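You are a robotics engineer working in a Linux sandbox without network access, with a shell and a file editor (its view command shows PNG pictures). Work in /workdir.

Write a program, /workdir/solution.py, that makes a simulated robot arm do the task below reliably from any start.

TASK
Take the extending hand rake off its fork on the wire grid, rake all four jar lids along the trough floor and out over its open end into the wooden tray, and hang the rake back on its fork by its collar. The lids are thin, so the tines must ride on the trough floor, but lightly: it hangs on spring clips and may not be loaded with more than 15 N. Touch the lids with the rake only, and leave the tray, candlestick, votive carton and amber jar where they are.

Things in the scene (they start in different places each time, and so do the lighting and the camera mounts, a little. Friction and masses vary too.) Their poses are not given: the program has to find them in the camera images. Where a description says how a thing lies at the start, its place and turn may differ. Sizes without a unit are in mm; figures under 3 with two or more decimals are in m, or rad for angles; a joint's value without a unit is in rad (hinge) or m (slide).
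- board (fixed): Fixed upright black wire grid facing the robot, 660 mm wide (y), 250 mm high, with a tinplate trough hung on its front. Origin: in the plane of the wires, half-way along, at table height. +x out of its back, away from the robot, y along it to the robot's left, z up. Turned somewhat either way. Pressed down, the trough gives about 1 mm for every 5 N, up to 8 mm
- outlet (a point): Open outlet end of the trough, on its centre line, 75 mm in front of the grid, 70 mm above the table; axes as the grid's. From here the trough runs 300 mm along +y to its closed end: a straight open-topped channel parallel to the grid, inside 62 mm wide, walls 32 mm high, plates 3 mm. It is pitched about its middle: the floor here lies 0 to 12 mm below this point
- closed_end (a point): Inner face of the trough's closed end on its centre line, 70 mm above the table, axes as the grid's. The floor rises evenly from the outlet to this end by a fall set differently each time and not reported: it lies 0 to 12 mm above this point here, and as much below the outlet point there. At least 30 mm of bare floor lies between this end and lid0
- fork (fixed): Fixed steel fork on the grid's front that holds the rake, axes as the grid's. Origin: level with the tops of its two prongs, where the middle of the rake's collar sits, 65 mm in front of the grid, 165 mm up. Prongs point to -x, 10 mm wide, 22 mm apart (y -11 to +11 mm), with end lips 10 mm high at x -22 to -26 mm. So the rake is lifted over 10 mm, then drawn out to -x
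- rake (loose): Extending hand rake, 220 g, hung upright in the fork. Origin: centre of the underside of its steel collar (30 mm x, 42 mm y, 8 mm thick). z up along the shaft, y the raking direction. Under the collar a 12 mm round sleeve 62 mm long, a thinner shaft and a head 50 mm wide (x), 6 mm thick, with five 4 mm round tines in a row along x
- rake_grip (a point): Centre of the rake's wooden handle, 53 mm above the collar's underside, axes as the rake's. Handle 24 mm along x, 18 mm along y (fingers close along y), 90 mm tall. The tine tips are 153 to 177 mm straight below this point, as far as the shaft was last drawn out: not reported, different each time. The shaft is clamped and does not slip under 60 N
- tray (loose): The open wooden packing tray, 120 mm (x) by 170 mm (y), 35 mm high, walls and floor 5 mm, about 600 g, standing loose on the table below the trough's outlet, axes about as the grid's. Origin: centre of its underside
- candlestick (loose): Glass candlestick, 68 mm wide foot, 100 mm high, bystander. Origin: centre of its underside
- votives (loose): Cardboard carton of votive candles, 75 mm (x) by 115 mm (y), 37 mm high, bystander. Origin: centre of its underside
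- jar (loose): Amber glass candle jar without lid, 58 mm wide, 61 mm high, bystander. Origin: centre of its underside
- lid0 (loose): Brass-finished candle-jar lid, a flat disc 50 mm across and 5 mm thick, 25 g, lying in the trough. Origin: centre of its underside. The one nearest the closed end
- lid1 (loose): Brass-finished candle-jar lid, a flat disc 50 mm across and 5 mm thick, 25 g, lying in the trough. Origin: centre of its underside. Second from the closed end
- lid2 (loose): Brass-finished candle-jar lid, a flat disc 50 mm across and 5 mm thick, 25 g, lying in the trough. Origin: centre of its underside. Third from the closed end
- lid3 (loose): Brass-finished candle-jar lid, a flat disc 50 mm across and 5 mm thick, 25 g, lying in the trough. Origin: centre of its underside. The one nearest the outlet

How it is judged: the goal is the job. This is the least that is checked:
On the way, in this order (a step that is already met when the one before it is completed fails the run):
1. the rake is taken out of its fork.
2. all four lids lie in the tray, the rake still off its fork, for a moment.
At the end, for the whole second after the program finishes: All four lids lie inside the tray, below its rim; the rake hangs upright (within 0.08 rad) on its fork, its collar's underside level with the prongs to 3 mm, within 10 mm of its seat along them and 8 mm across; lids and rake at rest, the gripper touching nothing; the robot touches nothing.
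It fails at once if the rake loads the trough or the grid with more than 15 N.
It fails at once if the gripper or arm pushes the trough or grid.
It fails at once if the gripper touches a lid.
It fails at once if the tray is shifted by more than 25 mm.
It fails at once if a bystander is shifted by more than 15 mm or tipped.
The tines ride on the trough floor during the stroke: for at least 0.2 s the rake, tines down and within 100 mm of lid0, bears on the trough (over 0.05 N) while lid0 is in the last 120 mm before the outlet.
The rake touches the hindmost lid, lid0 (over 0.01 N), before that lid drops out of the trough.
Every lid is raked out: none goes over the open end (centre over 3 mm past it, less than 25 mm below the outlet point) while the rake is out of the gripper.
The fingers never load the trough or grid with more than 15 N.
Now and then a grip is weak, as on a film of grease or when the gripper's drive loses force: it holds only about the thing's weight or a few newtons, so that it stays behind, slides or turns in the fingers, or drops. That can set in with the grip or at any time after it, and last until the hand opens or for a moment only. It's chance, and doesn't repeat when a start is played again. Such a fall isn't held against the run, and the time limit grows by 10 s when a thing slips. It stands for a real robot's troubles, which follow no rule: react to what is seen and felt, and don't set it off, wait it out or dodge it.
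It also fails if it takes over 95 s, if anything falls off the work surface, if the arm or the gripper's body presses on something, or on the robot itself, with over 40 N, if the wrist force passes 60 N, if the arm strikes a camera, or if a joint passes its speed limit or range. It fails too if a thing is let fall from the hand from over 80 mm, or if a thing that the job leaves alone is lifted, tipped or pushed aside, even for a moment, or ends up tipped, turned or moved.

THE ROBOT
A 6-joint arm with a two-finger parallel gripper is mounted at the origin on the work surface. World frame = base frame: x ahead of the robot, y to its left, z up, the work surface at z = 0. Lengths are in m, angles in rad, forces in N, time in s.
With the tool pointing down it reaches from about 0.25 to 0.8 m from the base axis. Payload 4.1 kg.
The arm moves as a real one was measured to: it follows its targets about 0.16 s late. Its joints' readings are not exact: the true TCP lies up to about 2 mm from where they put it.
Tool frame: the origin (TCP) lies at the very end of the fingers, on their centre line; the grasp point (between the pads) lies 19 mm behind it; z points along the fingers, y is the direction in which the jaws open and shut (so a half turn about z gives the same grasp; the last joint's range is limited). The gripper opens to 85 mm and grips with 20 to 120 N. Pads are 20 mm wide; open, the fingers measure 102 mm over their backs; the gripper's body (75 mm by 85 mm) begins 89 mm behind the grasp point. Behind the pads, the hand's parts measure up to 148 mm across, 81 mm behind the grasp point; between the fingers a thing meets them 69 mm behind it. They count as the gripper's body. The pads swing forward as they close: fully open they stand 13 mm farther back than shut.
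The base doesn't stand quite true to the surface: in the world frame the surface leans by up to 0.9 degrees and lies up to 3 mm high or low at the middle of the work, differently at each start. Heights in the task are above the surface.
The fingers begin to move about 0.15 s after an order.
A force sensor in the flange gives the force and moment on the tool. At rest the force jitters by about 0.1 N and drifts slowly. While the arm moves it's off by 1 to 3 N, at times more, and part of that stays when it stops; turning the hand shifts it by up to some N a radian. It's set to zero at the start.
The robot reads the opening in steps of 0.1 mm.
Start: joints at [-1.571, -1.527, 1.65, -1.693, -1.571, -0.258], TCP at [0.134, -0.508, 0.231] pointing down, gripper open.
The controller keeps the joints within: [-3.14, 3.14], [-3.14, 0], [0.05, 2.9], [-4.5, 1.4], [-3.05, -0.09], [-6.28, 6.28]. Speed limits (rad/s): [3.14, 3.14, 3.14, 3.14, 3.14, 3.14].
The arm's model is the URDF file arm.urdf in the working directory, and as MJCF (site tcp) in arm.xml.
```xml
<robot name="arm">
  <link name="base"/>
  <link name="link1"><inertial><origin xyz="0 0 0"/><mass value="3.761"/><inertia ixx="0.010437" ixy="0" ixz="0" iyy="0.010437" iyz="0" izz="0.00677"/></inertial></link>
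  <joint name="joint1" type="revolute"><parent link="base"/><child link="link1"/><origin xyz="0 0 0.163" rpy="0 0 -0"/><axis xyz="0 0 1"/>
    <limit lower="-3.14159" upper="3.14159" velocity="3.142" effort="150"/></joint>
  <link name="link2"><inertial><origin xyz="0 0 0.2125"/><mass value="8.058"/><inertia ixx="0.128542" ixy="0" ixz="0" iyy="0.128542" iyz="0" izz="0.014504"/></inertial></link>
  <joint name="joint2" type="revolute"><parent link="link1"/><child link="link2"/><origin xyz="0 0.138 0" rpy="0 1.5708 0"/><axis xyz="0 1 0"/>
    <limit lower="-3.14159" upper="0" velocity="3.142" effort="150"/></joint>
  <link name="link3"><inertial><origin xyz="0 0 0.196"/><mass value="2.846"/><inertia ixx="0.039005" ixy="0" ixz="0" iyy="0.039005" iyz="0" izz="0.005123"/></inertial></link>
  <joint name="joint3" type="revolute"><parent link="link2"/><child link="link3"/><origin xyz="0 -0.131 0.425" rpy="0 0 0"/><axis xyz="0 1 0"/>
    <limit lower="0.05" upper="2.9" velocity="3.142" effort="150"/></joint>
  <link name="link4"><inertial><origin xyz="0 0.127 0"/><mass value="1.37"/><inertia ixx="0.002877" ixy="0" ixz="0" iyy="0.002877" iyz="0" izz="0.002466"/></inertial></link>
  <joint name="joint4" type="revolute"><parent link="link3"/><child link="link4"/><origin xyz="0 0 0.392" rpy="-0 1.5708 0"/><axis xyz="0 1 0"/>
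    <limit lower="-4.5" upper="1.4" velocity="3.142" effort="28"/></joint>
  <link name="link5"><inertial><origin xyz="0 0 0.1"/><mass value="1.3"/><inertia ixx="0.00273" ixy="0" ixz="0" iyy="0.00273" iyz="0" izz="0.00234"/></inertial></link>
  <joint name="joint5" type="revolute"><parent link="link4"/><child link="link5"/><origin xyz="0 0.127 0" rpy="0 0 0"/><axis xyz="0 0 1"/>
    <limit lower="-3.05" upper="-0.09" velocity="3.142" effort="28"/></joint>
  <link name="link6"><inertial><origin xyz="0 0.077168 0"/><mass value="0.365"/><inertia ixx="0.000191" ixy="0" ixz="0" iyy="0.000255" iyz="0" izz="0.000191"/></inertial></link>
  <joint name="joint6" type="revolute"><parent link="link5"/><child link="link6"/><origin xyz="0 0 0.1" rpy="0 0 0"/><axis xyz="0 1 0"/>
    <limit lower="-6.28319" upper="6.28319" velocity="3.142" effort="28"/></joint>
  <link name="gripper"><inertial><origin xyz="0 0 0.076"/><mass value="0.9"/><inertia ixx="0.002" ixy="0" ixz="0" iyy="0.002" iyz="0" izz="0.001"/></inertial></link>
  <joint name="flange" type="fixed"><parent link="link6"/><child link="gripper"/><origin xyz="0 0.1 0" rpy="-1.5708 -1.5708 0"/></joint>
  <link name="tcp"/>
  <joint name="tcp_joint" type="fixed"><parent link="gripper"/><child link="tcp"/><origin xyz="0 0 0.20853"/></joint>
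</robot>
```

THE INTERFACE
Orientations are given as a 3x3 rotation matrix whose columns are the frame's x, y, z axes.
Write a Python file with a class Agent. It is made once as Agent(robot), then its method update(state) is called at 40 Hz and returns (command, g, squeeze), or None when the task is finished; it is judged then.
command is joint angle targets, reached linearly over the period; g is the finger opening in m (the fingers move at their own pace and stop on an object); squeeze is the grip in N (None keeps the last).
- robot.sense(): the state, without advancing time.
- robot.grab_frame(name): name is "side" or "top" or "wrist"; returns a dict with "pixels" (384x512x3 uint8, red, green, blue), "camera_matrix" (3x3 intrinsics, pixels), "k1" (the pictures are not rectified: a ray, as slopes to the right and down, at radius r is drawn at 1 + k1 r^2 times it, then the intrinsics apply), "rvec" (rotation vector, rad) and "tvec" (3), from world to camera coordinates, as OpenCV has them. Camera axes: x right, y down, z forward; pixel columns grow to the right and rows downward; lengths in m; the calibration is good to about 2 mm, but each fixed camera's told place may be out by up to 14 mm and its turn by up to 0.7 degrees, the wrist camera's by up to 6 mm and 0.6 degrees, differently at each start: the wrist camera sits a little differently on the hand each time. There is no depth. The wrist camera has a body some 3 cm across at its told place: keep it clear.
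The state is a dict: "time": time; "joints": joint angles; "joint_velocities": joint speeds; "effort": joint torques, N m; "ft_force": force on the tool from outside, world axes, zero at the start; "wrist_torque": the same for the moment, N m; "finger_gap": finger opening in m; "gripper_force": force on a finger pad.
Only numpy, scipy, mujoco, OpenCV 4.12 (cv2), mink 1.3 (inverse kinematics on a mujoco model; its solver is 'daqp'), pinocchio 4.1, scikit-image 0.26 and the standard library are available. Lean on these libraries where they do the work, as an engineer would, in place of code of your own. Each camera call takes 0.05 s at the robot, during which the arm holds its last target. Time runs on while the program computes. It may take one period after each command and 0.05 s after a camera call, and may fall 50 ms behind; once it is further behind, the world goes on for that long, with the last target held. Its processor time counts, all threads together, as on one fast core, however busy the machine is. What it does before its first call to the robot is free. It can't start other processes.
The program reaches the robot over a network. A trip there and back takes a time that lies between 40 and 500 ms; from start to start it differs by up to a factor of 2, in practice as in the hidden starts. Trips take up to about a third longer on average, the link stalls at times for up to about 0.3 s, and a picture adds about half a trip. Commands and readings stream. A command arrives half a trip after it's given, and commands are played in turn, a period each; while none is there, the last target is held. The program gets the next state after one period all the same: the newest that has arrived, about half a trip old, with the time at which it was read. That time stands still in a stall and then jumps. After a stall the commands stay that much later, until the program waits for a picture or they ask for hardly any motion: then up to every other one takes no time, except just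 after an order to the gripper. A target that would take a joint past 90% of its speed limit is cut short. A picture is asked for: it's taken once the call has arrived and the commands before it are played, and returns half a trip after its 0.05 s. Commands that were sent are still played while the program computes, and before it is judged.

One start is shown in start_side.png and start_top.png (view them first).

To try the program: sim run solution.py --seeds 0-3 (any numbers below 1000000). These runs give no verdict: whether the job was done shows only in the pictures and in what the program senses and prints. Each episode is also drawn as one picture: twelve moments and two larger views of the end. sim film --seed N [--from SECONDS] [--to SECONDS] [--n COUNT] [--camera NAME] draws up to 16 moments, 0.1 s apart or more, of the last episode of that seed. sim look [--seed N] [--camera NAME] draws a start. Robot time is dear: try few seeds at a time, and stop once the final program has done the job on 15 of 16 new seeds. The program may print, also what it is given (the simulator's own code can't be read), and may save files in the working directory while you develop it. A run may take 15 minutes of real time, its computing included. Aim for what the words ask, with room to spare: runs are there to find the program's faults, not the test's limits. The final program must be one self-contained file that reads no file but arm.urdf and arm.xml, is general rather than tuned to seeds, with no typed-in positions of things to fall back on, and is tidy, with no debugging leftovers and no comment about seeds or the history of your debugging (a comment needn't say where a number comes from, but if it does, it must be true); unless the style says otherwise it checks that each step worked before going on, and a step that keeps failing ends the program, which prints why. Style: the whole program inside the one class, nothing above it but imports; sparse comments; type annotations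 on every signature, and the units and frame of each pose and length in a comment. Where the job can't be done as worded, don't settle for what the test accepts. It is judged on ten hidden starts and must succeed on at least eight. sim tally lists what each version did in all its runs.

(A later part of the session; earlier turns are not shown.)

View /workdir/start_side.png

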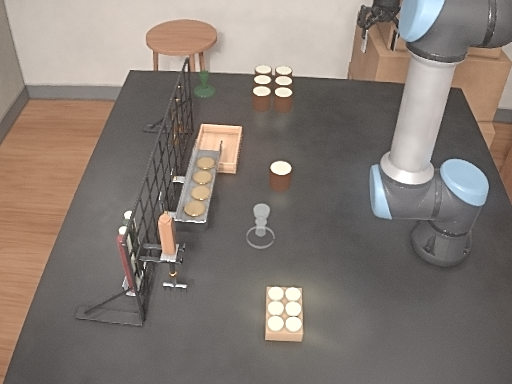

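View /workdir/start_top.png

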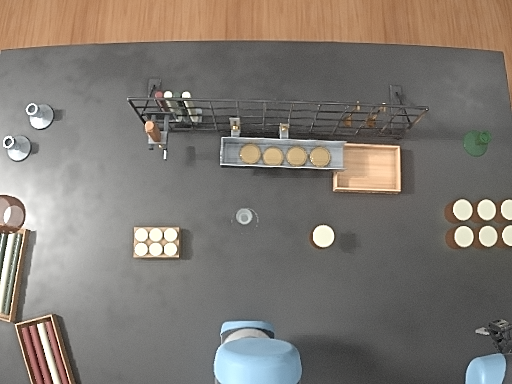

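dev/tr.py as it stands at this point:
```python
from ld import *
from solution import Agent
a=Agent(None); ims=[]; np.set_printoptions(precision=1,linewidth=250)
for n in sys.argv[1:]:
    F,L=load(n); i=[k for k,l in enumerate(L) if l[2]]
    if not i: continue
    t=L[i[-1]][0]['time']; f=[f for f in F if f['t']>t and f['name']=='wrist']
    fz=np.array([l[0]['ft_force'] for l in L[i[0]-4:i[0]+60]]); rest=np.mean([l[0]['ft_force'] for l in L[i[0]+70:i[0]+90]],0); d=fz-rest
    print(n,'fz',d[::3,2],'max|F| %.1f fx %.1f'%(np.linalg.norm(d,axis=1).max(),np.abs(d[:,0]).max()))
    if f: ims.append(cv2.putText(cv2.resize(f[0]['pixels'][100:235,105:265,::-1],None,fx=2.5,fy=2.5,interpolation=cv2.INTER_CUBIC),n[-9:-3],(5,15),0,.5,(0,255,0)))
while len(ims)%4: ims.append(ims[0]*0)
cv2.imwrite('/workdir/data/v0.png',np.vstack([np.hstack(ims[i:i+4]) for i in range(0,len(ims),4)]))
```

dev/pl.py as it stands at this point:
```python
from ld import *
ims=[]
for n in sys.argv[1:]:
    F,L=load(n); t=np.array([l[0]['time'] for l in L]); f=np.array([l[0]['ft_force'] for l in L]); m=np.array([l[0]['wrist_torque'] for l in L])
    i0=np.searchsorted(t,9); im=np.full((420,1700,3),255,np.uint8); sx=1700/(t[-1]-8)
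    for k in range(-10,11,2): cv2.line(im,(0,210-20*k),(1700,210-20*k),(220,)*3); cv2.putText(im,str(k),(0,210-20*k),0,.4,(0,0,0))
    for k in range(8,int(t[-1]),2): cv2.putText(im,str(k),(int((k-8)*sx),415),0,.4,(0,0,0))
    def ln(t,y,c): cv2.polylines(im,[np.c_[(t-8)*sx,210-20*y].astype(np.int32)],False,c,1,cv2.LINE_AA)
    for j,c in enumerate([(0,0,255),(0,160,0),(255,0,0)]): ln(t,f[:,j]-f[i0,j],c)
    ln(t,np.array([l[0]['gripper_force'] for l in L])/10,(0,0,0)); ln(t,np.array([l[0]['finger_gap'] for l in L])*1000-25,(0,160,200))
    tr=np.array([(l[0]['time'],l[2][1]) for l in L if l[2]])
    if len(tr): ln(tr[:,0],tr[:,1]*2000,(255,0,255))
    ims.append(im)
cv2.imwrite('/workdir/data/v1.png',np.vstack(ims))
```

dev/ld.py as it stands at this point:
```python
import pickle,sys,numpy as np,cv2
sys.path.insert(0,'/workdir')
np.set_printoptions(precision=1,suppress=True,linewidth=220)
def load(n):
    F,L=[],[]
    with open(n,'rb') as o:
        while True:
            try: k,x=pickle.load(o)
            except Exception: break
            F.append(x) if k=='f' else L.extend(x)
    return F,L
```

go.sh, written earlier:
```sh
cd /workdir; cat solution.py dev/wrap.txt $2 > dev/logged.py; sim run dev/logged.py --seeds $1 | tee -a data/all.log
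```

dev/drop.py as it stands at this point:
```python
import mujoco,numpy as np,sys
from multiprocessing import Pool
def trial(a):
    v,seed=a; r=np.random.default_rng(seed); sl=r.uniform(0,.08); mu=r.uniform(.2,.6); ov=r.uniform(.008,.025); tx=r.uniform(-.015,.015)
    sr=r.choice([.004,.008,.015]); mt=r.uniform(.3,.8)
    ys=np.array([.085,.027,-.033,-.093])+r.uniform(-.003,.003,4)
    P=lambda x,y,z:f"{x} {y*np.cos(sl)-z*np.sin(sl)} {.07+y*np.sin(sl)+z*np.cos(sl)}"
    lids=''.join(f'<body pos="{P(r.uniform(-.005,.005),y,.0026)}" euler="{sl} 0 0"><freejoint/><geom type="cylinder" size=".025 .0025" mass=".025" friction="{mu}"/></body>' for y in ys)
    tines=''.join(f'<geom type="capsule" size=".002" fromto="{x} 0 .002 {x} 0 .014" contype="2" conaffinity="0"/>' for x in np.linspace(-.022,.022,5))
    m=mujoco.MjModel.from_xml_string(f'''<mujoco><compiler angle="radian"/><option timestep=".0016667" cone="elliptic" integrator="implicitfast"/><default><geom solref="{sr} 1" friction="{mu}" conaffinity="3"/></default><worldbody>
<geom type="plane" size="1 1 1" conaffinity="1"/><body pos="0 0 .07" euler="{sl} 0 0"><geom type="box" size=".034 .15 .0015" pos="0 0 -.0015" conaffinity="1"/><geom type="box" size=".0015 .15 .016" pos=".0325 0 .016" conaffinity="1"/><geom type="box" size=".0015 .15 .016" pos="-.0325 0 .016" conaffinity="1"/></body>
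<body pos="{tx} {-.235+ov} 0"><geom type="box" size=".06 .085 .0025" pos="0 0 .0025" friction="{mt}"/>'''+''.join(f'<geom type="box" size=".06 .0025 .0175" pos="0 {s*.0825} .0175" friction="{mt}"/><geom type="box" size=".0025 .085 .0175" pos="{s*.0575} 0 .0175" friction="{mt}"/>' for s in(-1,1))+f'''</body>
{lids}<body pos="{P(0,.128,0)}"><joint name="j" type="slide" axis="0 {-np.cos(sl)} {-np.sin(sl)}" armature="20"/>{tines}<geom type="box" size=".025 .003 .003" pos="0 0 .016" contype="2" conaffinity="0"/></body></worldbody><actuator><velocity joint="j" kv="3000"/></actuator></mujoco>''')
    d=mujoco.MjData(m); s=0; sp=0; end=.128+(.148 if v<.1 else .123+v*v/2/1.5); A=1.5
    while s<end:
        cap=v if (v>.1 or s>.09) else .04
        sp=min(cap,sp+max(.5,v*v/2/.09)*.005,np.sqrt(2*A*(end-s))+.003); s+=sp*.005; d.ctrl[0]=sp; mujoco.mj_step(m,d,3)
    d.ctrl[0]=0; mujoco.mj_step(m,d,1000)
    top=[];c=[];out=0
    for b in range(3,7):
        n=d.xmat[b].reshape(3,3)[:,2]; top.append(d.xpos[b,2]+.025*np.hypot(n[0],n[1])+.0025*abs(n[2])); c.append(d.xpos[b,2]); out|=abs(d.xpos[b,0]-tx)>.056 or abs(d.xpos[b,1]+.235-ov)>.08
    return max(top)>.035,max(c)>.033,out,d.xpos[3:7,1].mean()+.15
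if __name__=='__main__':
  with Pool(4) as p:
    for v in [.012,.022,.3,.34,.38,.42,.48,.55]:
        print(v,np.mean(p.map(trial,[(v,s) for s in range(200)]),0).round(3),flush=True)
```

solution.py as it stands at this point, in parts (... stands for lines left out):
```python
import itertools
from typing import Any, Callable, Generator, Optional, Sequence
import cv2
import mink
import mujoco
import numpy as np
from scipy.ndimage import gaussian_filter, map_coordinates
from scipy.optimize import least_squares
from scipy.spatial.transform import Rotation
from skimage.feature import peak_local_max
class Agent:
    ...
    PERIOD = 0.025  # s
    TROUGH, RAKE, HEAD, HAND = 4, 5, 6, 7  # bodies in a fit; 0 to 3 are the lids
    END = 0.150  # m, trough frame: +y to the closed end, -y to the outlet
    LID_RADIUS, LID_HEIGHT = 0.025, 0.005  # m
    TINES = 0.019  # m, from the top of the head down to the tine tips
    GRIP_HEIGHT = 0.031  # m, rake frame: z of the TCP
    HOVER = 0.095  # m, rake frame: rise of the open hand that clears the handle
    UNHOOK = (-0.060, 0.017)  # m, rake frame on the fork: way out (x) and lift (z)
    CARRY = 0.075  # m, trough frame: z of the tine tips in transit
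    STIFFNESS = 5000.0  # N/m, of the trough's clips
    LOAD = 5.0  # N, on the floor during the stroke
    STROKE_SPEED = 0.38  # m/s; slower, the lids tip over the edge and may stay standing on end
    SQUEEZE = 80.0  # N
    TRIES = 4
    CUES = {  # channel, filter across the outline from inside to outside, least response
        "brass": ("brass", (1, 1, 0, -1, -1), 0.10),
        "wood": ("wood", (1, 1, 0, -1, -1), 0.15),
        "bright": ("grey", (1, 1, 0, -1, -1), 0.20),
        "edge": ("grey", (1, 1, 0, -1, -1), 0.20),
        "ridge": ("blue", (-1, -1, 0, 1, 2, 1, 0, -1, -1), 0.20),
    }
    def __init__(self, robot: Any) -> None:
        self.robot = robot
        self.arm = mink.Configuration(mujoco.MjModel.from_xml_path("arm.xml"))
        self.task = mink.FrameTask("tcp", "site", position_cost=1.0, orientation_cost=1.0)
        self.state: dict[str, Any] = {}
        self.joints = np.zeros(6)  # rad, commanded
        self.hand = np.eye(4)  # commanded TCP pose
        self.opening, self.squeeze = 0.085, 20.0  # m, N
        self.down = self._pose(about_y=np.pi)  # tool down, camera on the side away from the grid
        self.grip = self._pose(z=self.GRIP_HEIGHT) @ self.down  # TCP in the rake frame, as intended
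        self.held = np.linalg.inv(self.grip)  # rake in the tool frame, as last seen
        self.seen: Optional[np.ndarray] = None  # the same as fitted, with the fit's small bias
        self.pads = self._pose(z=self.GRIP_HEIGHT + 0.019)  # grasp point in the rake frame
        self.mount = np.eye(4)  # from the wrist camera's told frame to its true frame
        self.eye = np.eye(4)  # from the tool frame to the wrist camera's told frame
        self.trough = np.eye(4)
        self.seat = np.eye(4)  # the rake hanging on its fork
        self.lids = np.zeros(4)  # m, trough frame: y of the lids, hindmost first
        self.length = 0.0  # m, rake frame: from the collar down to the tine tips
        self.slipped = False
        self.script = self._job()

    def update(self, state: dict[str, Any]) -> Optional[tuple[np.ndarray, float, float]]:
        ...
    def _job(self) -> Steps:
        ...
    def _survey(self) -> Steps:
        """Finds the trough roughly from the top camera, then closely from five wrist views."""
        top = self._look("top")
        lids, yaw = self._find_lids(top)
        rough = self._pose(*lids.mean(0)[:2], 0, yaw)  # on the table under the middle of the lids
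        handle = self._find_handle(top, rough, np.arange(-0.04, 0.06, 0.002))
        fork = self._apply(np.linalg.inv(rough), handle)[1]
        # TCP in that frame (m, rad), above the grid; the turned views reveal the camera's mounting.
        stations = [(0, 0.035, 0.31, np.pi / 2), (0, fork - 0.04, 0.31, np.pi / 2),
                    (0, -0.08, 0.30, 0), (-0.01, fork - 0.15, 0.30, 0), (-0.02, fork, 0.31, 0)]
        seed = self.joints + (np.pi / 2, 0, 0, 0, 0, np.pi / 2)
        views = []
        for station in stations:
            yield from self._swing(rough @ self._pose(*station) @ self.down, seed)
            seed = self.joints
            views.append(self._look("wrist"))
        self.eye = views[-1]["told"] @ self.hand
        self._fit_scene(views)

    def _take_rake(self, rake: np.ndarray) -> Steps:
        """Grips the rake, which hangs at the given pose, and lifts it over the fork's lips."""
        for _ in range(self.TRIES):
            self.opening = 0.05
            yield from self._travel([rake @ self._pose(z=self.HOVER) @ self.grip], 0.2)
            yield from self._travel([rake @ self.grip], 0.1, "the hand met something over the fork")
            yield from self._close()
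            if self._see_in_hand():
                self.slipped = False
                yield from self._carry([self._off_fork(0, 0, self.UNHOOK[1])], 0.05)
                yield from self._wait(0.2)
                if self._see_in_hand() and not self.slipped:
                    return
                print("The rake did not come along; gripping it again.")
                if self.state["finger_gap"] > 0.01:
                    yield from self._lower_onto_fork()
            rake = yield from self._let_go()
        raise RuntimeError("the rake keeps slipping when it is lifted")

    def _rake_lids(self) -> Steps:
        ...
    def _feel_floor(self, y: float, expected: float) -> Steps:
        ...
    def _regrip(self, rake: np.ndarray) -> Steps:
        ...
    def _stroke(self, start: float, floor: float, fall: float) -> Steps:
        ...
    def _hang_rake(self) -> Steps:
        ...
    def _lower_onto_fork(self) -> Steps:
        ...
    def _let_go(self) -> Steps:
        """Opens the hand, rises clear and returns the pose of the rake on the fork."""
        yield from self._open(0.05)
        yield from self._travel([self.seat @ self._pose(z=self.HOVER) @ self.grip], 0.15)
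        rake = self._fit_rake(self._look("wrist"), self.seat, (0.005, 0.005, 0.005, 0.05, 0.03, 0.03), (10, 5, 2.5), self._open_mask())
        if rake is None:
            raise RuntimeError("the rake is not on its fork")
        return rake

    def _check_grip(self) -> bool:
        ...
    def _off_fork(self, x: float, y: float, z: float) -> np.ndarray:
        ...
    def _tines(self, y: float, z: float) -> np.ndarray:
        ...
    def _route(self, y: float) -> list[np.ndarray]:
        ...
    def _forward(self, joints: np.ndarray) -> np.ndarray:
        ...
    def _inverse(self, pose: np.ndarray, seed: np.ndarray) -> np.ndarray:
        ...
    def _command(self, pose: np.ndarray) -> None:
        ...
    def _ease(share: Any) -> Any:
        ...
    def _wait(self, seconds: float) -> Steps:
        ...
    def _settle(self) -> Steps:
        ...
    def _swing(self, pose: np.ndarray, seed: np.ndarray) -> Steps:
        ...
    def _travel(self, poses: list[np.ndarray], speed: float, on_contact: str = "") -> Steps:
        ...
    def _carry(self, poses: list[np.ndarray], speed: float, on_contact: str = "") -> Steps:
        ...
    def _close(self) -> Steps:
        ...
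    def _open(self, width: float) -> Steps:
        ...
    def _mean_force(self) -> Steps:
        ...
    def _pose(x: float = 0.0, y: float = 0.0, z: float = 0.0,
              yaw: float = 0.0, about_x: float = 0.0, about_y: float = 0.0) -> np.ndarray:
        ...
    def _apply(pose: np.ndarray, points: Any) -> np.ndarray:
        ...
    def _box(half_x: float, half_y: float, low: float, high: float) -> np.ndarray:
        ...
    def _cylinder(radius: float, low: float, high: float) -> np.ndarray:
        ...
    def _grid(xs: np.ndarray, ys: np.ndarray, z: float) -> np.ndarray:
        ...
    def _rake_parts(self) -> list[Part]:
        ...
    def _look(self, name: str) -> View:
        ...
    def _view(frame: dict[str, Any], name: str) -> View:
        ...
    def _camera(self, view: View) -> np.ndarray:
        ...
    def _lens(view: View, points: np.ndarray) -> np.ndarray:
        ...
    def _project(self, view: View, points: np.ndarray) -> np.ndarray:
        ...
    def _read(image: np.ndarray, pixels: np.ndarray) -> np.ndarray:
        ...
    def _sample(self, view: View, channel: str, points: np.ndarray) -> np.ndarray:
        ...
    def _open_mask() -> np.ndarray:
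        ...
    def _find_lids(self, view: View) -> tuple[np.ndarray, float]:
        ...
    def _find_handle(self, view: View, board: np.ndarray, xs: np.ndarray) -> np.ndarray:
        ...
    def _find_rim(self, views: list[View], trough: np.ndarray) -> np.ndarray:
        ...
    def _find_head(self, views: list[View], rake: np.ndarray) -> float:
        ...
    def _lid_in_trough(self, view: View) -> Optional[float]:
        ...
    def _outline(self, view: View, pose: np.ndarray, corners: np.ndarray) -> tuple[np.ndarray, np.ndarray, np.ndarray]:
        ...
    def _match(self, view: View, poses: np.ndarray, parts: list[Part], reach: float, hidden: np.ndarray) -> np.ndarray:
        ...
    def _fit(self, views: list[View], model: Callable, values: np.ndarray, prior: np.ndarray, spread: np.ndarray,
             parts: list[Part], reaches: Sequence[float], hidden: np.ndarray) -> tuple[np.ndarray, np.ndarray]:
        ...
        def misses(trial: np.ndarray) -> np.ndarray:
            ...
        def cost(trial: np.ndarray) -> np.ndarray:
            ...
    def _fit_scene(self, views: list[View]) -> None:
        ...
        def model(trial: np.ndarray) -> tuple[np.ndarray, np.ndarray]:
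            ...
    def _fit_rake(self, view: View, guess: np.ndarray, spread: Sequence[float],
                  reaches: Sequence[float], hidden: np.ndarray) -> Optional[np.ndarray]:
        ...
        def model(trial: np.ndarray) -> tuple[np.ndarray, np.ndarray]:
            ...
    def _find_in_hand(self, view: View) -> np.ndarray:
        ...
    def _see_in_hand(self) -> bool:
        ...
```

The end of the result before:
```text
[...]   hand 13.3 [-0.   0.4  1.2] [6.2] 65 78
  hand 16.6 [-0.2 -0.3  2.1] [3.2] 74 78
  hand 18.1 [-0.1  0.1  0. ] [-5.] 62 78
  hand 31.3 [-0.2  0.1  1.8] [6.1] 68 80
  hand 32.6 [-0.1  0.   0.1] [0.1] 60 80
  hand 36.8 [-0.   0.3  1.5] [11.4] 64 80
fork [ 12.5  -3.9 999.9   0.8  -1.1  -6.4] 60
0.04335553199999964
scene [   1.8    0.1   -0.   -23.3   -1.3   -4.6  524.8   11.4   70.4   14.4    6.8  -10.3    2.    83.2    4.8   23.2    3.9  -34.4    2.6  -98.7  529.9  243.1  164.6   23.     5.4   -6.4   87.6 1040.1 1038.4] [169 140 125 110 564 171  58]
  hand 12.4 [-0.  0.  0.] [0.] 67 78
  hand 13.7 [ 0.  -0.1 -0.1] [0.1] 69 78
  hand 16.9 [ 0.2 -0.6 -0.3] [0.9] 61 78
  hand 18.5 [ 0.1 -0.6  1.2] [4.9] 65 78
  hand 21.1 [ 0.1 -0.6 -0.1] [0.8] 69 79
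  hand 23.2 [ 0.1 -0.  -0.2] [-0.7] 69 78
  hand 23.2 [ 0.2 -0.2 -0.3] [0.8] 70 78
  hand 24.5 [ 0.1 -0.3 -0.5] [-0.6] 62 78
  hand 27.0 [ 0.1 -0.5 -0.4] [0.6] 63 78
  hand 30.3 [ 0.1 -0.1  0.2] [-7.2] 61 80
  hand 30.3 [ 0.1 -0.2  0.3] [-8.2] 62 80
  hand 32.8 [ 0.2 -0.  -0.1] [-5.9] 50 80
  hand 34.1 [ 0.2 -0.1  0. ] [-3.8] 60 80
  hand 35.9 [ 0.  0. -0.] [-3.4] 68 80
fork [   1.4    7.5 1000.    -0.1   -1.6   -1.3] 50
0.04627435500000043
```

```bash
cd /workdir; python3 - <<'E'
s=open('solution.py').read()
s=s.replace('''        rake = self._fit_rake(self._look("wrist"), self.seat, (0.005, 0.005, 0.005, 0.05, 0.03, 0.03), (10, 5, 2.5), self._open_mask())
        if rake is None:
            raise RuntimeError("the rake is not on its fork")
        return rake
''','''        return self._see_on_fork() @ np.linalg.inv(self.seat_seen) @ self.seat

    def _see_on_fork(self) -> np.ndarray:
        """The rake's pose as fitted from above its seat."""
        spread = (0.005, 0.005, 0.003, 0.05, 0.02, 0.02)
        rake = self._fit_rake(self._look("wrist"), self.seat, spread, (10, 5, 2.5), self._open_mask())
        if rake is None:
            raise RuntimeError("the rake is not on its fork")
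        return rake
''')
s=s.replace('''        self._fit_scene(views)

''','''        self._fit_scene(views)
        self.opening = 0.05
        yield from self._travel([self._off_fork(0, 0, self.HOVER) @ self.grip], 0.2)
        self.seat_seen = self._see_on_fork()

''')
s=s.replace('''            self.opening = 0.05
            yield from self._travel([rake @ self._pose(z=self.HOVER) @ self.grip], 0.2)
            yield from self._travel([rake @ self.grip], 0.1,''','''            yield from self._travel([rake @ self._pose(z=0.075) @ self.grip, rake @ self.grip], 0.12,''')
s=s.replace("        self.lids = np.zeros(4)","        self.seat_seen = np.eye(4)  # the same as fitted from above, with the fit's small bias\n        self.lids = np.zeros(4)")
open('solution.py','w').write(s)
E
bash dev/go.sh 4-11 | grep -v -E "hand .*\[ ?-?[01]\.[0-9 ] +-?[01]\.[0-9 ] +-?[01]\.[0-9 ]?\]|drawn"
```

```text
seed 4: ran (42.47 s, 0.52 s of it while the program computed)
  peaks (forces smoothed over 0.04 s; joint_speed as a share of its limit): {'wrist_N': 16.53, 'joint_speed': 0.6}
  printed:
    data/run_214846607.pk
    scene [   0.2   -0.7    1.2  -27.5   -0.6    0.9  551.2  -92.4   69.6 -106.2   39.9   -2.6   -3.7   86.     4.1   26.1   -0.7  -35.     4.1  -95.9  589.1  138.3  161.6  -89.7   -5.6   14.7   85.7 1044.  1036.3] [147 143 118 102 552 140  79]
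      hand 12.9 [ 0.  0. -0.] [-0.] 55 78
    touch 21.775 0.4499999999999899 4.030081773583148
      hand 23.9 [ 0.  -0.2 -2.2] [-4.5] 60 83
      hand 23.9 [-0.  -0.1 -2.1] [-6.1] 60 83
      hand 25.2 [-0.  -0.2 -2. ] [-6.9] 60 83
    touch 26.9833 4.106016354716602 4.327967873689532
      hand 27.0 [ 0.  -0.2 -2.2] [-5.1] 63 83
    floor 1.2560163547166194 4.971609929454508 13.970620720528954
      hand 32.7 [ 0.   0.4 -2.1] [-6.9] 57 83
      hand 34.1 [-0.   0.4 -2.1] [-8.9] 53 83
      hand 36.0 [-0.   0.5 -2. ] [-7.6] 57 83
    hung [ 0.3 -0.5  0.8] [1.7 1.4]
    Done: the trough is empty and the rake hangs on its fork.
seed 5: ran (40.57 s, 0.52 s of it while the program computed)
  peaks (forces smoothed over 0.04 s; joint_speed as a share of its limit): {'wrist_N': 5.27, 'joint_speed': 0.6}
  printed:
    data/run_214846480.pk
    scene [   2.2   -3.2    0.8  -15.4    3.     0.4  513.7 -105.2   67.8  -57.1    8.1   -1.4    1.9   81.5   -2.2   28.3    1.9  -31.5    4.   -91.2  537.6  115.2  164.7  -29.5    8.2    8.3   86.9 1054.3 1040.4] [156 138 130 112 545 172  82]
      hand 12.6 [0. 0. 0.] [0.] 57 77
    touch 21.3333 0.3749999999999899 3.9544053723427393
    touch 26.9417 2.6658810744685204 4.1772157838954005
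    floor 1.1658810744685377 3.5013242312476005 8.93698030443552
      hand 30.2 [ 0.1 -0.6 -2.2] [0.4] 52 80
    hung [-0.9 -1.  -0.4] [-2.1  1.5]
    Done: the trough is empty and the rake hangs on its fork.
seed 6: ran (41.2 s, 0.51 s of it while the program computed)
  peaks (forces smoothed over 0.04 s; joint_speed as a share of its limit): {'wrist_N': 5.76, 'joint_speed': 0.61}
  printed:
    data/run_214846650.pk
    scene [   1.1    2.9   -2.7  -26.9    1.3    2.2  503.    29.3   73.5  -36.    74.8    0.     3.    84.6   -4.6   22.6    1.6  -34.4    2.6  -97.5  519.8  275.3  168.1  -10.3   -2.     9.9   92.7 1036.6 1040.2] [159 119 122  98 532 157  64]
      hand 12.5 [ 0.  0. -0.] [0.] 76 78
    touch 21.7833 0.07499999999998992 5.479380880195095
    touch 27.5583 2.145876176038992 4.3655146099618
    floor 1.170876176039009 3.018979098031352 6.94598442595664
    hung [-0.3 -1.   1.2] [-2.9  7.3]
    Done: the trough is empty and the rake hangs on its fork.
seed 7: ran (41.22 s, 0.5 s of it while the program computed)
  peaks (forces smoothed over 0.04 s; joint_speed as a share of its limit): {'wrist_N': 5.49, 'joint_speed': 0.61}
  printed:
    data/run_214846528.pk
    scene [  -1.9    0.9   -1.5  -27.1   -4.3    4.4  578.1   23.1   71.3  -71.1   31.6   -7.3    0.6   88.6   -4.1   25.3   -5.2  -35.2    3.6  -94.   606.4  301.2  167.7  -78.3   11.7    0.9   97.5 1055.8 1041.3] [159 107  93  92 517 146  61]
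      hand 12.4 [0. 0. 0.] [0.] 54 78
    touch 21.4833 0.5999999999999899 3.9511440090749996
    touch 27.4083 1.6902288018149714 4.017535984663139
    floor 1.3902288018149898 2.4937359987475993 4.143851033945947
    hung [-0.3 -1.4  0.3] [-0.3  1.2]
    Done: the trough is empty and the rake hangs on its fork.
seed 8: ran (42.65 s, 0.53 s of it while the program computed)
  peaks (forces smoothed over 0.04 s; joint_speed as a share of its limit): {'wrist_N': 5.65, 'joint_speed': 0.61}
  printed:
    data/run_214890533.pk
    scene [  -1.5    3.1    0.7  -15.7    2.4    3.7  527.1   21.9   70.7   63.8   65.3   -1.8    0.3   86.3   -4.3   23.6   -5.9  -37.8   -2.2  -94.2  520.   268.6  164.    40.3   -0.2   12.    86.3 1043.  1040.4] [165 125  91  90 546 171  61]
      hand 13.2 [0. 0. 0.] [0.] 64 78
    touch 22.1417 0.7499999999999898 4.7086873946791385
    touch 28.3417 2.0667374789357975 4.071206022566403
    floor 1.6917374789358177 2.8809786834490785 4.48399337834656
    hung [ 1.3 -1.5 -2.1] [-3.5 -1.8]
    Done: the trough is empty and the rake hangs on its fork.
seed 9: ran (41.49 s, 0.49 s of it while the program computed)
  peaks (forces smoothed over 0.04 s; joint_speed as a share of its limit): {'wrist_N': 5.62, 'joint_speed': 0.59}
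  printed:
    data/run_214892085.pk
    scene [   3.3    1.3    0.1  -20.6    6.7    1.6  509.7  -25.4   71.1   59.3   46.9    3.2   -2.3   86.8    2.6   28.8    3.7  -31.6    0.3  -91.3  503.   262.1  163.4   81.4   -6.4   18.2   99.5 1048.  1040.1] [135 113 102  94 483 149  64]
      hand 12.4 [ 0.  0. -0.] [0.] 55 78
    touch 21.3833 0.4499999999999899 3.721856025751724
    touch 27.3833 1.7193712051503176 4.453969897280656
    floor 1.1943712051503348 2.6101651846064486 5.362312741757851
    hung [-0.1 -1.   0.4] [-1.4  1.6]
    Done: the trough is empty and the rake hangs on its fork.
seed 10: ran (41.88 s, 0.51 s of it while the program computed)
  peaks (forces smoothed over 0.04 s; joint_speed as a share of its limit): {'wrist_N': 5.2, 'joint_speed': 0.61}
  printed:
    data/run_214894886.pk
    scene [  -3.     4.3    2.6  -25.     2.8   -2.9  575.3  -60.5   68.9  -89.4   41.2   -0.7   -4.4   88.2    2.7   23.2   -0.7  -36.5    0.2  -96.1  613.3  219.1  163.   -78.8    3.6   15.1   80.2 1058.3 1038.5] [137 127 107  99 510 149  51]
    touch 21.75 0.22499999999998993 4.0487269147260765
    touch 27.8167 1.409745382945189 4.175791101236852
    floor 1.0347453829452051 2.2449036031925598 4.529983964162954
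    hung [-0.1 -1.3 -0.3] [-0.3  1. ]
    Done: the trough is empty and the rake hangs on its fork.
seed 11: ran (40.79 s, 0.47 s of it while the program computed)
  peaks (forces smoothed over 0.04 s; joint_speed as a share of its limit): {'wrist_N': 5.64, 'joint_speed': 0.6}
  printed:
    data/run_214896428.pk
    scene [   0.9    5.     3.7  -18.8    1.1    9.4  426.2  -95.1   68.2 -119.7    1.3   -5.3    2.8   85.4   -3.6   25.5   -2.   -34.     2.7  -91.4  462.1  132.2  161.4 -129.    -7.5    0.2   99.3 1042.5 1043. ] [166 136 106 113 516 157  89]
      hand 12.5 [-0. -0.  0.] [0.] 82 78
    touch 21.05 1.1249999999999898 4.483971240813405
    touch 26.8833 2.9217942481626493 3.8046517391704784
    floor 2.0217942481626707 3.682724595996745 6.305237710132332
    hung [-0.1 -1.2  0.2] [1.7 1.6]
    Done: the trough is empty and the rake hangs on its fork.
8 run
```

```bash
cd /workdir; python3 dev/tr.py $(grep -o "data/run.*pk" data/all.log | tail -8);  python3 dev/pl.py data/run_214846607.pk data/run_214846480.pk; python3 - <<'E'
import sys; sys.path.insert(0,'dev')
from ld import *
F,L=load('data/run_214846607.pk'); np.set_printoptions(precision=2)
g=None
for l in L:
    s=l[0]
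    if 21.5<s['time']<24 and (g is None or abs(s['gripper_force']-g)>.3): g=s['gripper_force']; print(s['time'],g,s['finger_gap'],s['ft_force'])
E
```

View /workdir/data/v0.png

View /workdir/data/v1.png

```text
data/run_214846607.pk fz [ 4.4  4.6  4.7  4.9  5.   5.5  6.6  6.5  6.1  6.3  8.5  8.5 11.1 11.4 12.6 12.  14.3  0.4  0.1 -1.7 -1.3 -1. ] max|F| 17.0 fx 4.6
data/run_214846480.pk fz [ 3.9  4.1  4.1  4.5  4.5  4.6  4.4  3.3  4.5  5.4  5.4  4.7  5.6  4.9  4.5  3.7 -0.2 -1.  -0.6 -0.9 -1.6 -2.2] max|F| 8.2 fx 1.5
data/run_214846650.pk fz [ 5.   5.2  5.2  5.8  5.2  5.5  5.7  5.5  5.5  4.7  4.8  4.6  6.4  6.   5.9  4.9 -0.1 -1.1  0.1 -1.4 -0.9 -0.8] max|F| 8.4 fx 2.3
data/run_214846528.pk fz [ 4.8  4.9  4.8  5.2  5.3  4.6  4.6  5.1  4.3  3.9  3.3  2.3  3.9  4.2  5.3  4.6  0.  -1.1 -0.6 -0.5 -1.1 -1.1] max|F| 9.1 fx 2.0
data/run_214890533.pk fz [ 4.6  4.9  4.8  4.9  4.9  5.   4.9  3.9  4.6  4.8  4.2  4.7  7.2  6.2  7.1  6.4  6.1  0.  -0.6 -0.6 -0.8 -1.5] max|F| 8.6 fx 1.3
data/run_214892085.pk fz [ 4.5  4.5  4.6  4.5  4.3  5.1  3.8  3.4  3.7  4.8  3.5  3.8  5.   5.   4.8  4.3  2.8 -0.8 -0.9 -1.5 -2.3 -1. ] max|F| 7.3 fx 1.5
data/run_214894886.pk fz [ 4.6  4.6  4.6  5.2  5.1  4.6  3.9  4.   5.1  6.   5.2  3.8  5.   5.3  5.   5.2  4.1  0.1 -0.3 -0.7 -1.5 -0.6] max|F| 7.6 fx 1.9
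data/run_214896428.pk fz [ 4.6  4.8  4.8  4.8  4.8  4.8  4.6  5.5  4.6  5.   6.1  4.7  5.8  4.7  4.4  5.3  4.3 -0.7 -0.4 -0.7 -1.4 -1.9] max|F| 8.7 fx 1.6
21.525 23.952589631080627 0.01755 [1.97 5.55 1.44]
22.1417 23.52832317352295 0.01755 [ 2.12  5.28 -1.67]
22.2417 87.25056052207947 0.016497 [ 2.84  5.69 -5.28]
22.2667 82.54986047744751 0.016497 [ 3.1   5.53 -3.71]
```

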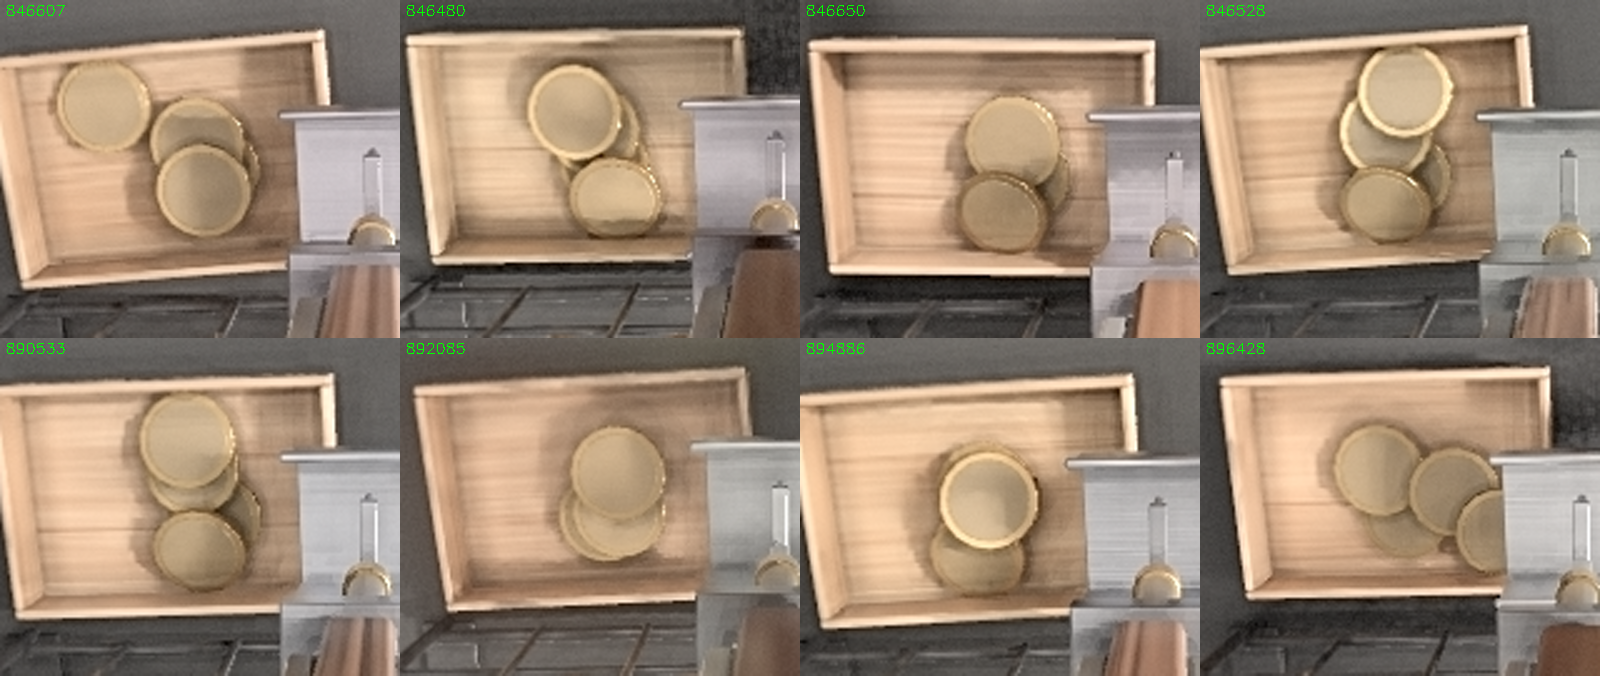

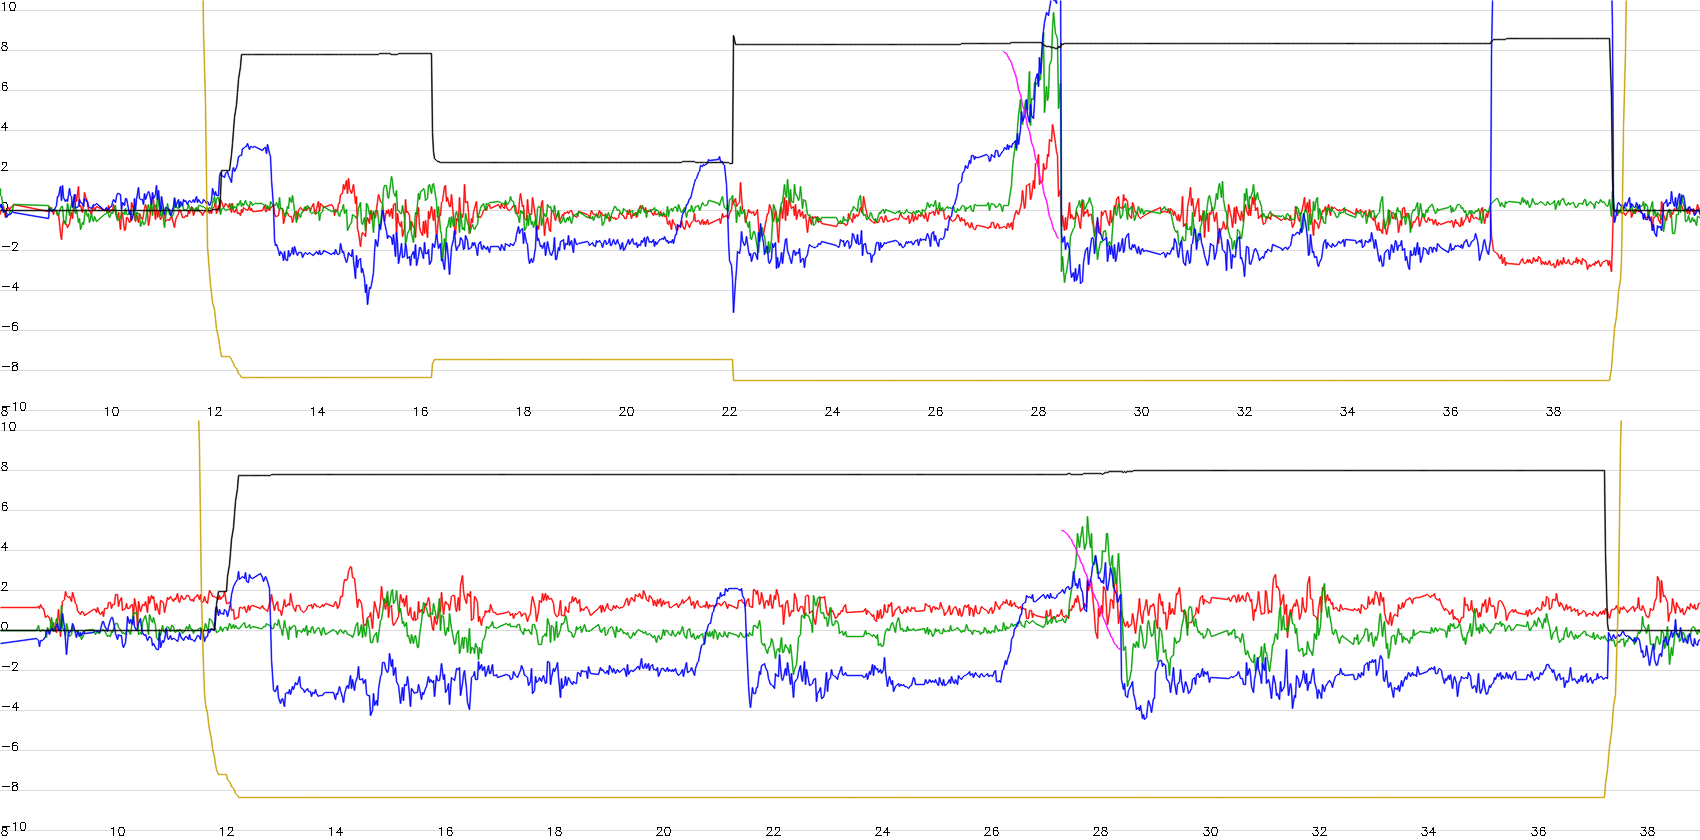

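```bash
cd /workdir; cat > dev/ecc.py <<'E'
from ld import *
from solution import Agent
import io,contextlib,time
for n in sys.argv[1:]:
    F,L=load(n); F=[f for f in F if f['name']=='wrist']
    a=Agent(None); vs=[a._view(f,'wrist') for f in F]
    with contextlib.redirect_stdout(io.StringIO()): a._fit_scene(vs[:5])
    a.eye=vs[4]['told']@a._forward(F[4]['q']); T=np.array([l[0]['time'] for l in L])
    V=[{**v,'told':a.eye} for f,v in zip(F,vs) if L[np.searchsorted(T,f['t'])][0]['finger_gap']<.02]
    ang=np.linspace(-.9,.9,25); zs=np.arange(-.006,.00601,.0001)
    def pts(r,z): return np.stack(np.broadcast_arrays(r*np.cos(ang),r*np.sin(ang),z[:,None]),-1)
    out=[]
    for v in V:
        p=a._sample(v,'wood',a._apply(a.held,pts(.0094,.103+zs)))
        from scipy.ndimage import gaussian_filter1d as g1
        d=-g1(np.minimum(p,.3),4,axis=0,order=1); e=zs[d.argmax(0)]
        p=a._sample(v,'grey',a._apply(a.held,pts(.0094,.103+zs))); d2=np.abs(g1(p,3,axis=0,order=1))
        out.append([np.median(e),zs[d.mean(1).argmax()],zs[(d2.mean(1)+4*d.mean(1)).argmax()]])
    out=np.array(out)*1000; print(n[-9:],out[0]); print((out-out[0]).T)
E
python3 dev/ecc.py data/run_214048886.pk $(grep -o "data/run.*pk" data/all.log | tail -10)
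python3 - <<'E'
s=open('dev/drop.py').read()
i=s.index("    d=mujoco.MjData"); j=s.index("    d.ctrl[0]=0;")
s=s[:i]+'''    d=mujoco.MjData(m); s=0; sp=0; f=0; end=.128+.15+.055+max(0,v[1]-.38)*.25
    while s<end or f>.01:
        cap=np.interp(s,[.13,.28],v)
        sp=min(cap,sp+v[0]**2/.12*.005,np.sqrt(3*max(0,end-s))+.01) if s<end else 0; s+=sp*.005; f+=(sp-f)*.005/.088; d.ctrl[0]=f; mujoco.mj_step(m,d,3)
'''+s[j:]
s=s.replace("ov=r.uniform(.008,.025)","ov=r.uniform(.008,.02)").replace("max(c)>.033","max(top)>.030").replace("[.012,.022,.3,.34,.38,.42,.48,.55]","[(.38,.38),(.45,.45),(.33,.5),(.36,.6),(.52,.33),(.6,.36)]").replace("range(200)","range(400)")
open('dev/drop.py','w').write(s)
E
time OMP_NUM_THREADS=1 python3 dev/drop.py
```

```text
048886.pk [1.3 1.6 1.1]
[[ 0.  -0.3  0.2 -1.9  0.3 -1.9  0.4]
 [ 0.  -0.3  0.  -2.4 -0.1 -1.6  0.1]
 [ 0.  -0.2  0.4 -1.9  0.2  4.3  0.5]]
718449.pk [-1.4 -1.3 -1.3]
[[ 0.  -0.8 -0.9 -0.8  0.1 -0.9 -0.9 -0.9 -0.9 -1.1 -1.  -0.9 -0.1 -0.9]
 [ 0.  -0.4 -0.4 -0.8  0.2 -0.4 -0.4 -0.3 -0.2 -0.4 -0.5 -0.5 -0.1 -0.6]
 [ 0.  -0.3 -0.2 -0.8  0.4 -0.3 -0.3 -0.2 -0.1 -0.3 -0.3 -0.4 -0.1 -0.6]]
718386.pk [-2.1 -2.7 -0.2]
[[ 0.  -0.3 -0.3  1.6 -0.2 -0.5 -0.3  0.   0.8 -0.7 -0.6 -0.1  0.6 -0.6]
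 [ 0.  -0.2  0.6  2.3  0.7  0.4  0.7  0.9  2.2 -0.5 -0.2 -0.8  1.3 -0.3]
 [ 0.  -2.7 -2.9 -0.4  0.3 -3.2 -3.2 -1.4 -0.2 -3.3 -2.9  0.  -1.3 -2.9]]
846607.pk [-2.5 -2.7 -1.3]
[[ 0.   0.   0.9  0.2  0.4 -2.6 -2.6 -1.9 -1.9 -1.2 -1.3 -1.6 -2.  -2.3]
 [ 0.   0.1  1.   1.2  1.1 -1.6 -2.3 -1.2 -0.8 -0.8 -0.8 -2.6 -2.6 -2.5]
 [ 0.  -1.3 -0.5 -0.1 -0.3 -2.7 -3.9 -2.5 -1.8 -1.3 -1.3 -2.9 -2.8 -4. ]]
846480.pk [-1.5 -2.2  1.6]
[[ 0.  -0.8 -0.9 -0.6 -0.8 -0.9 -1.  -1.1 -0.8 -0.7 -0.7 -0.5  0.3 -0.7]
 [ 0.  -0.1  0.  -0.1  0.   0.   0.  -0.3  0.1  0.1  0.1  0.2  0.9  0.1]
 [ 0.  -4.3 -3.7 -4.5  2.  -4.3 -4.5 -1.4  0.7 -3.8 -3.8 -3.8 -3.2 -4.5]]
846650.pk [-1.9 -2.  -2.1]
[[ 0.  -0.1  0.   0.   0.   0.1  0.1  0.1  0.2 -0.2 -0.2 -0.3  0.6 -0.2]
 [ 0.   0.1  0.1  0.2  0.1  0.3  0.3  0.3  0.4  0.   0.  -0.2  1.   0. ]
 [ 0.   0.1  0.2  0.3  0.2  0.4  0.4  0.4  0.4  0.1  0.1 -0.2  0.3  0. ]]
846528.pk [-1.9 -2.1 -2.3]
[[ 0.   0.  -0.1  0.   0.2  0.   0.1  0.1  0.1 -0.1  0.   0.   1.1  0. ]
 [ 0.   0.   0.1  0.4  0.7 -0.1  0.  -0.2  0.   0.   0.  -0.2  1.4 -0.1]
 [ 0.   0.  -0.2 -0.1  0.8 -0.1 -0.1 -0.2 -0.2 -0.2 -0.2 -0.2  1.2  0. ]]
890533.pk [-2.1 -2.  -1.7]
[[ 0.  -0.9 -0.6 -0.8 -0.8 -0.8 -0.8 -0.8 -0.8 -1.  -1.  -0.8  0.1 -0.5]
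 [ 0.   0.  -0.5  0.  -0.4 -0.7 -0.3 -0.6 -0.4  0.5  0.3 -0.6  0.1 -0.1]
 [ 0.  -0.2 -0.8  5.6 -1.3 -1.5 -1.4 -1.4 -1.3  0.5  0.5 -1.  -0.6 -0.3]]
892085.pk [0.2 0.2 0.1]
[[ 0.  -1.  -2.9 -2.8 -2.9 -2.9 -3.  -3.  -3.  -3.2 -3.  -1.2 -1.1 -1.2]
 [ 0.  -0.3 -2.5 -1.7 -0.8 -1.4 -1.3 -1.5 -1.6 -2.4 -2.7 -0.6 -1.3 -0.5]
 [ 0.  -1.6 -3.3 -1.9 -0.8  5.1  5.1 -4.7 -4.4 -3.3 -3.4 -4.8 -1.8 -4.9]]
894886.pk [-0.5 -0.4 -0.4]
[[ 0.  -1.3 -1.1 -1.4 -1.4 -1.4 -1.6 -1.4 -1.5 -1.4 -1.3 -1.2 -0.6 -1.3]
 [ 0.  -1.5 -1.2 -1.5 -1.4 -1.4 -1.4 -1.1 -0.3 -1.2 -1.2 -1.3 -0.6 -1.4]
 [ 0.  -1.7 -1.  -2.  -1.9 -1.7 -1.8 -0.9  0.  -1.1 -1.3 -1.5 -1.3 -1.7]]
896428.pk [-2.2 -2.  -1.8]
[[ 0.  -0.5 -0.9 -0.7 -0.7 -0.8 -0.9 -0.9 -0.9 -1.  -1.  -0.7 -0.3 -0.6]
 [ 0.  -0.4 -0.7 -0.6 -0.7 -0.6 -0.6 -0.7 -0.6 -0.8 -0.8 -0.6 -0.3 -0.4]
 [ 0.  -0.6 -0.9 -0.9 -0.9 -0.8 -0.8 -0.9 -0.9 -0.9 -1.  -0.7 -0.7 -0.6]]
(0.38, 0.38) [ 0.015  0.122  0.    -0.047]
(0.45, 0.45) [ 0.045  0.138  0.    -0.057]
(0.33, 0.5) [ 0.018  0.098  0.    -0.052]
(0.36, 0.6) [ 0.02   0.065  0.002 -0.06 ]
(0.52, 0.33) [ 0.055  0.21   0.002 -0.052]
(0.6, 0.36) [ 0.035  0.145  0.    -0.06 ]

real	1m23.648s
user	5m14.806s
sys	0m0.304s
```

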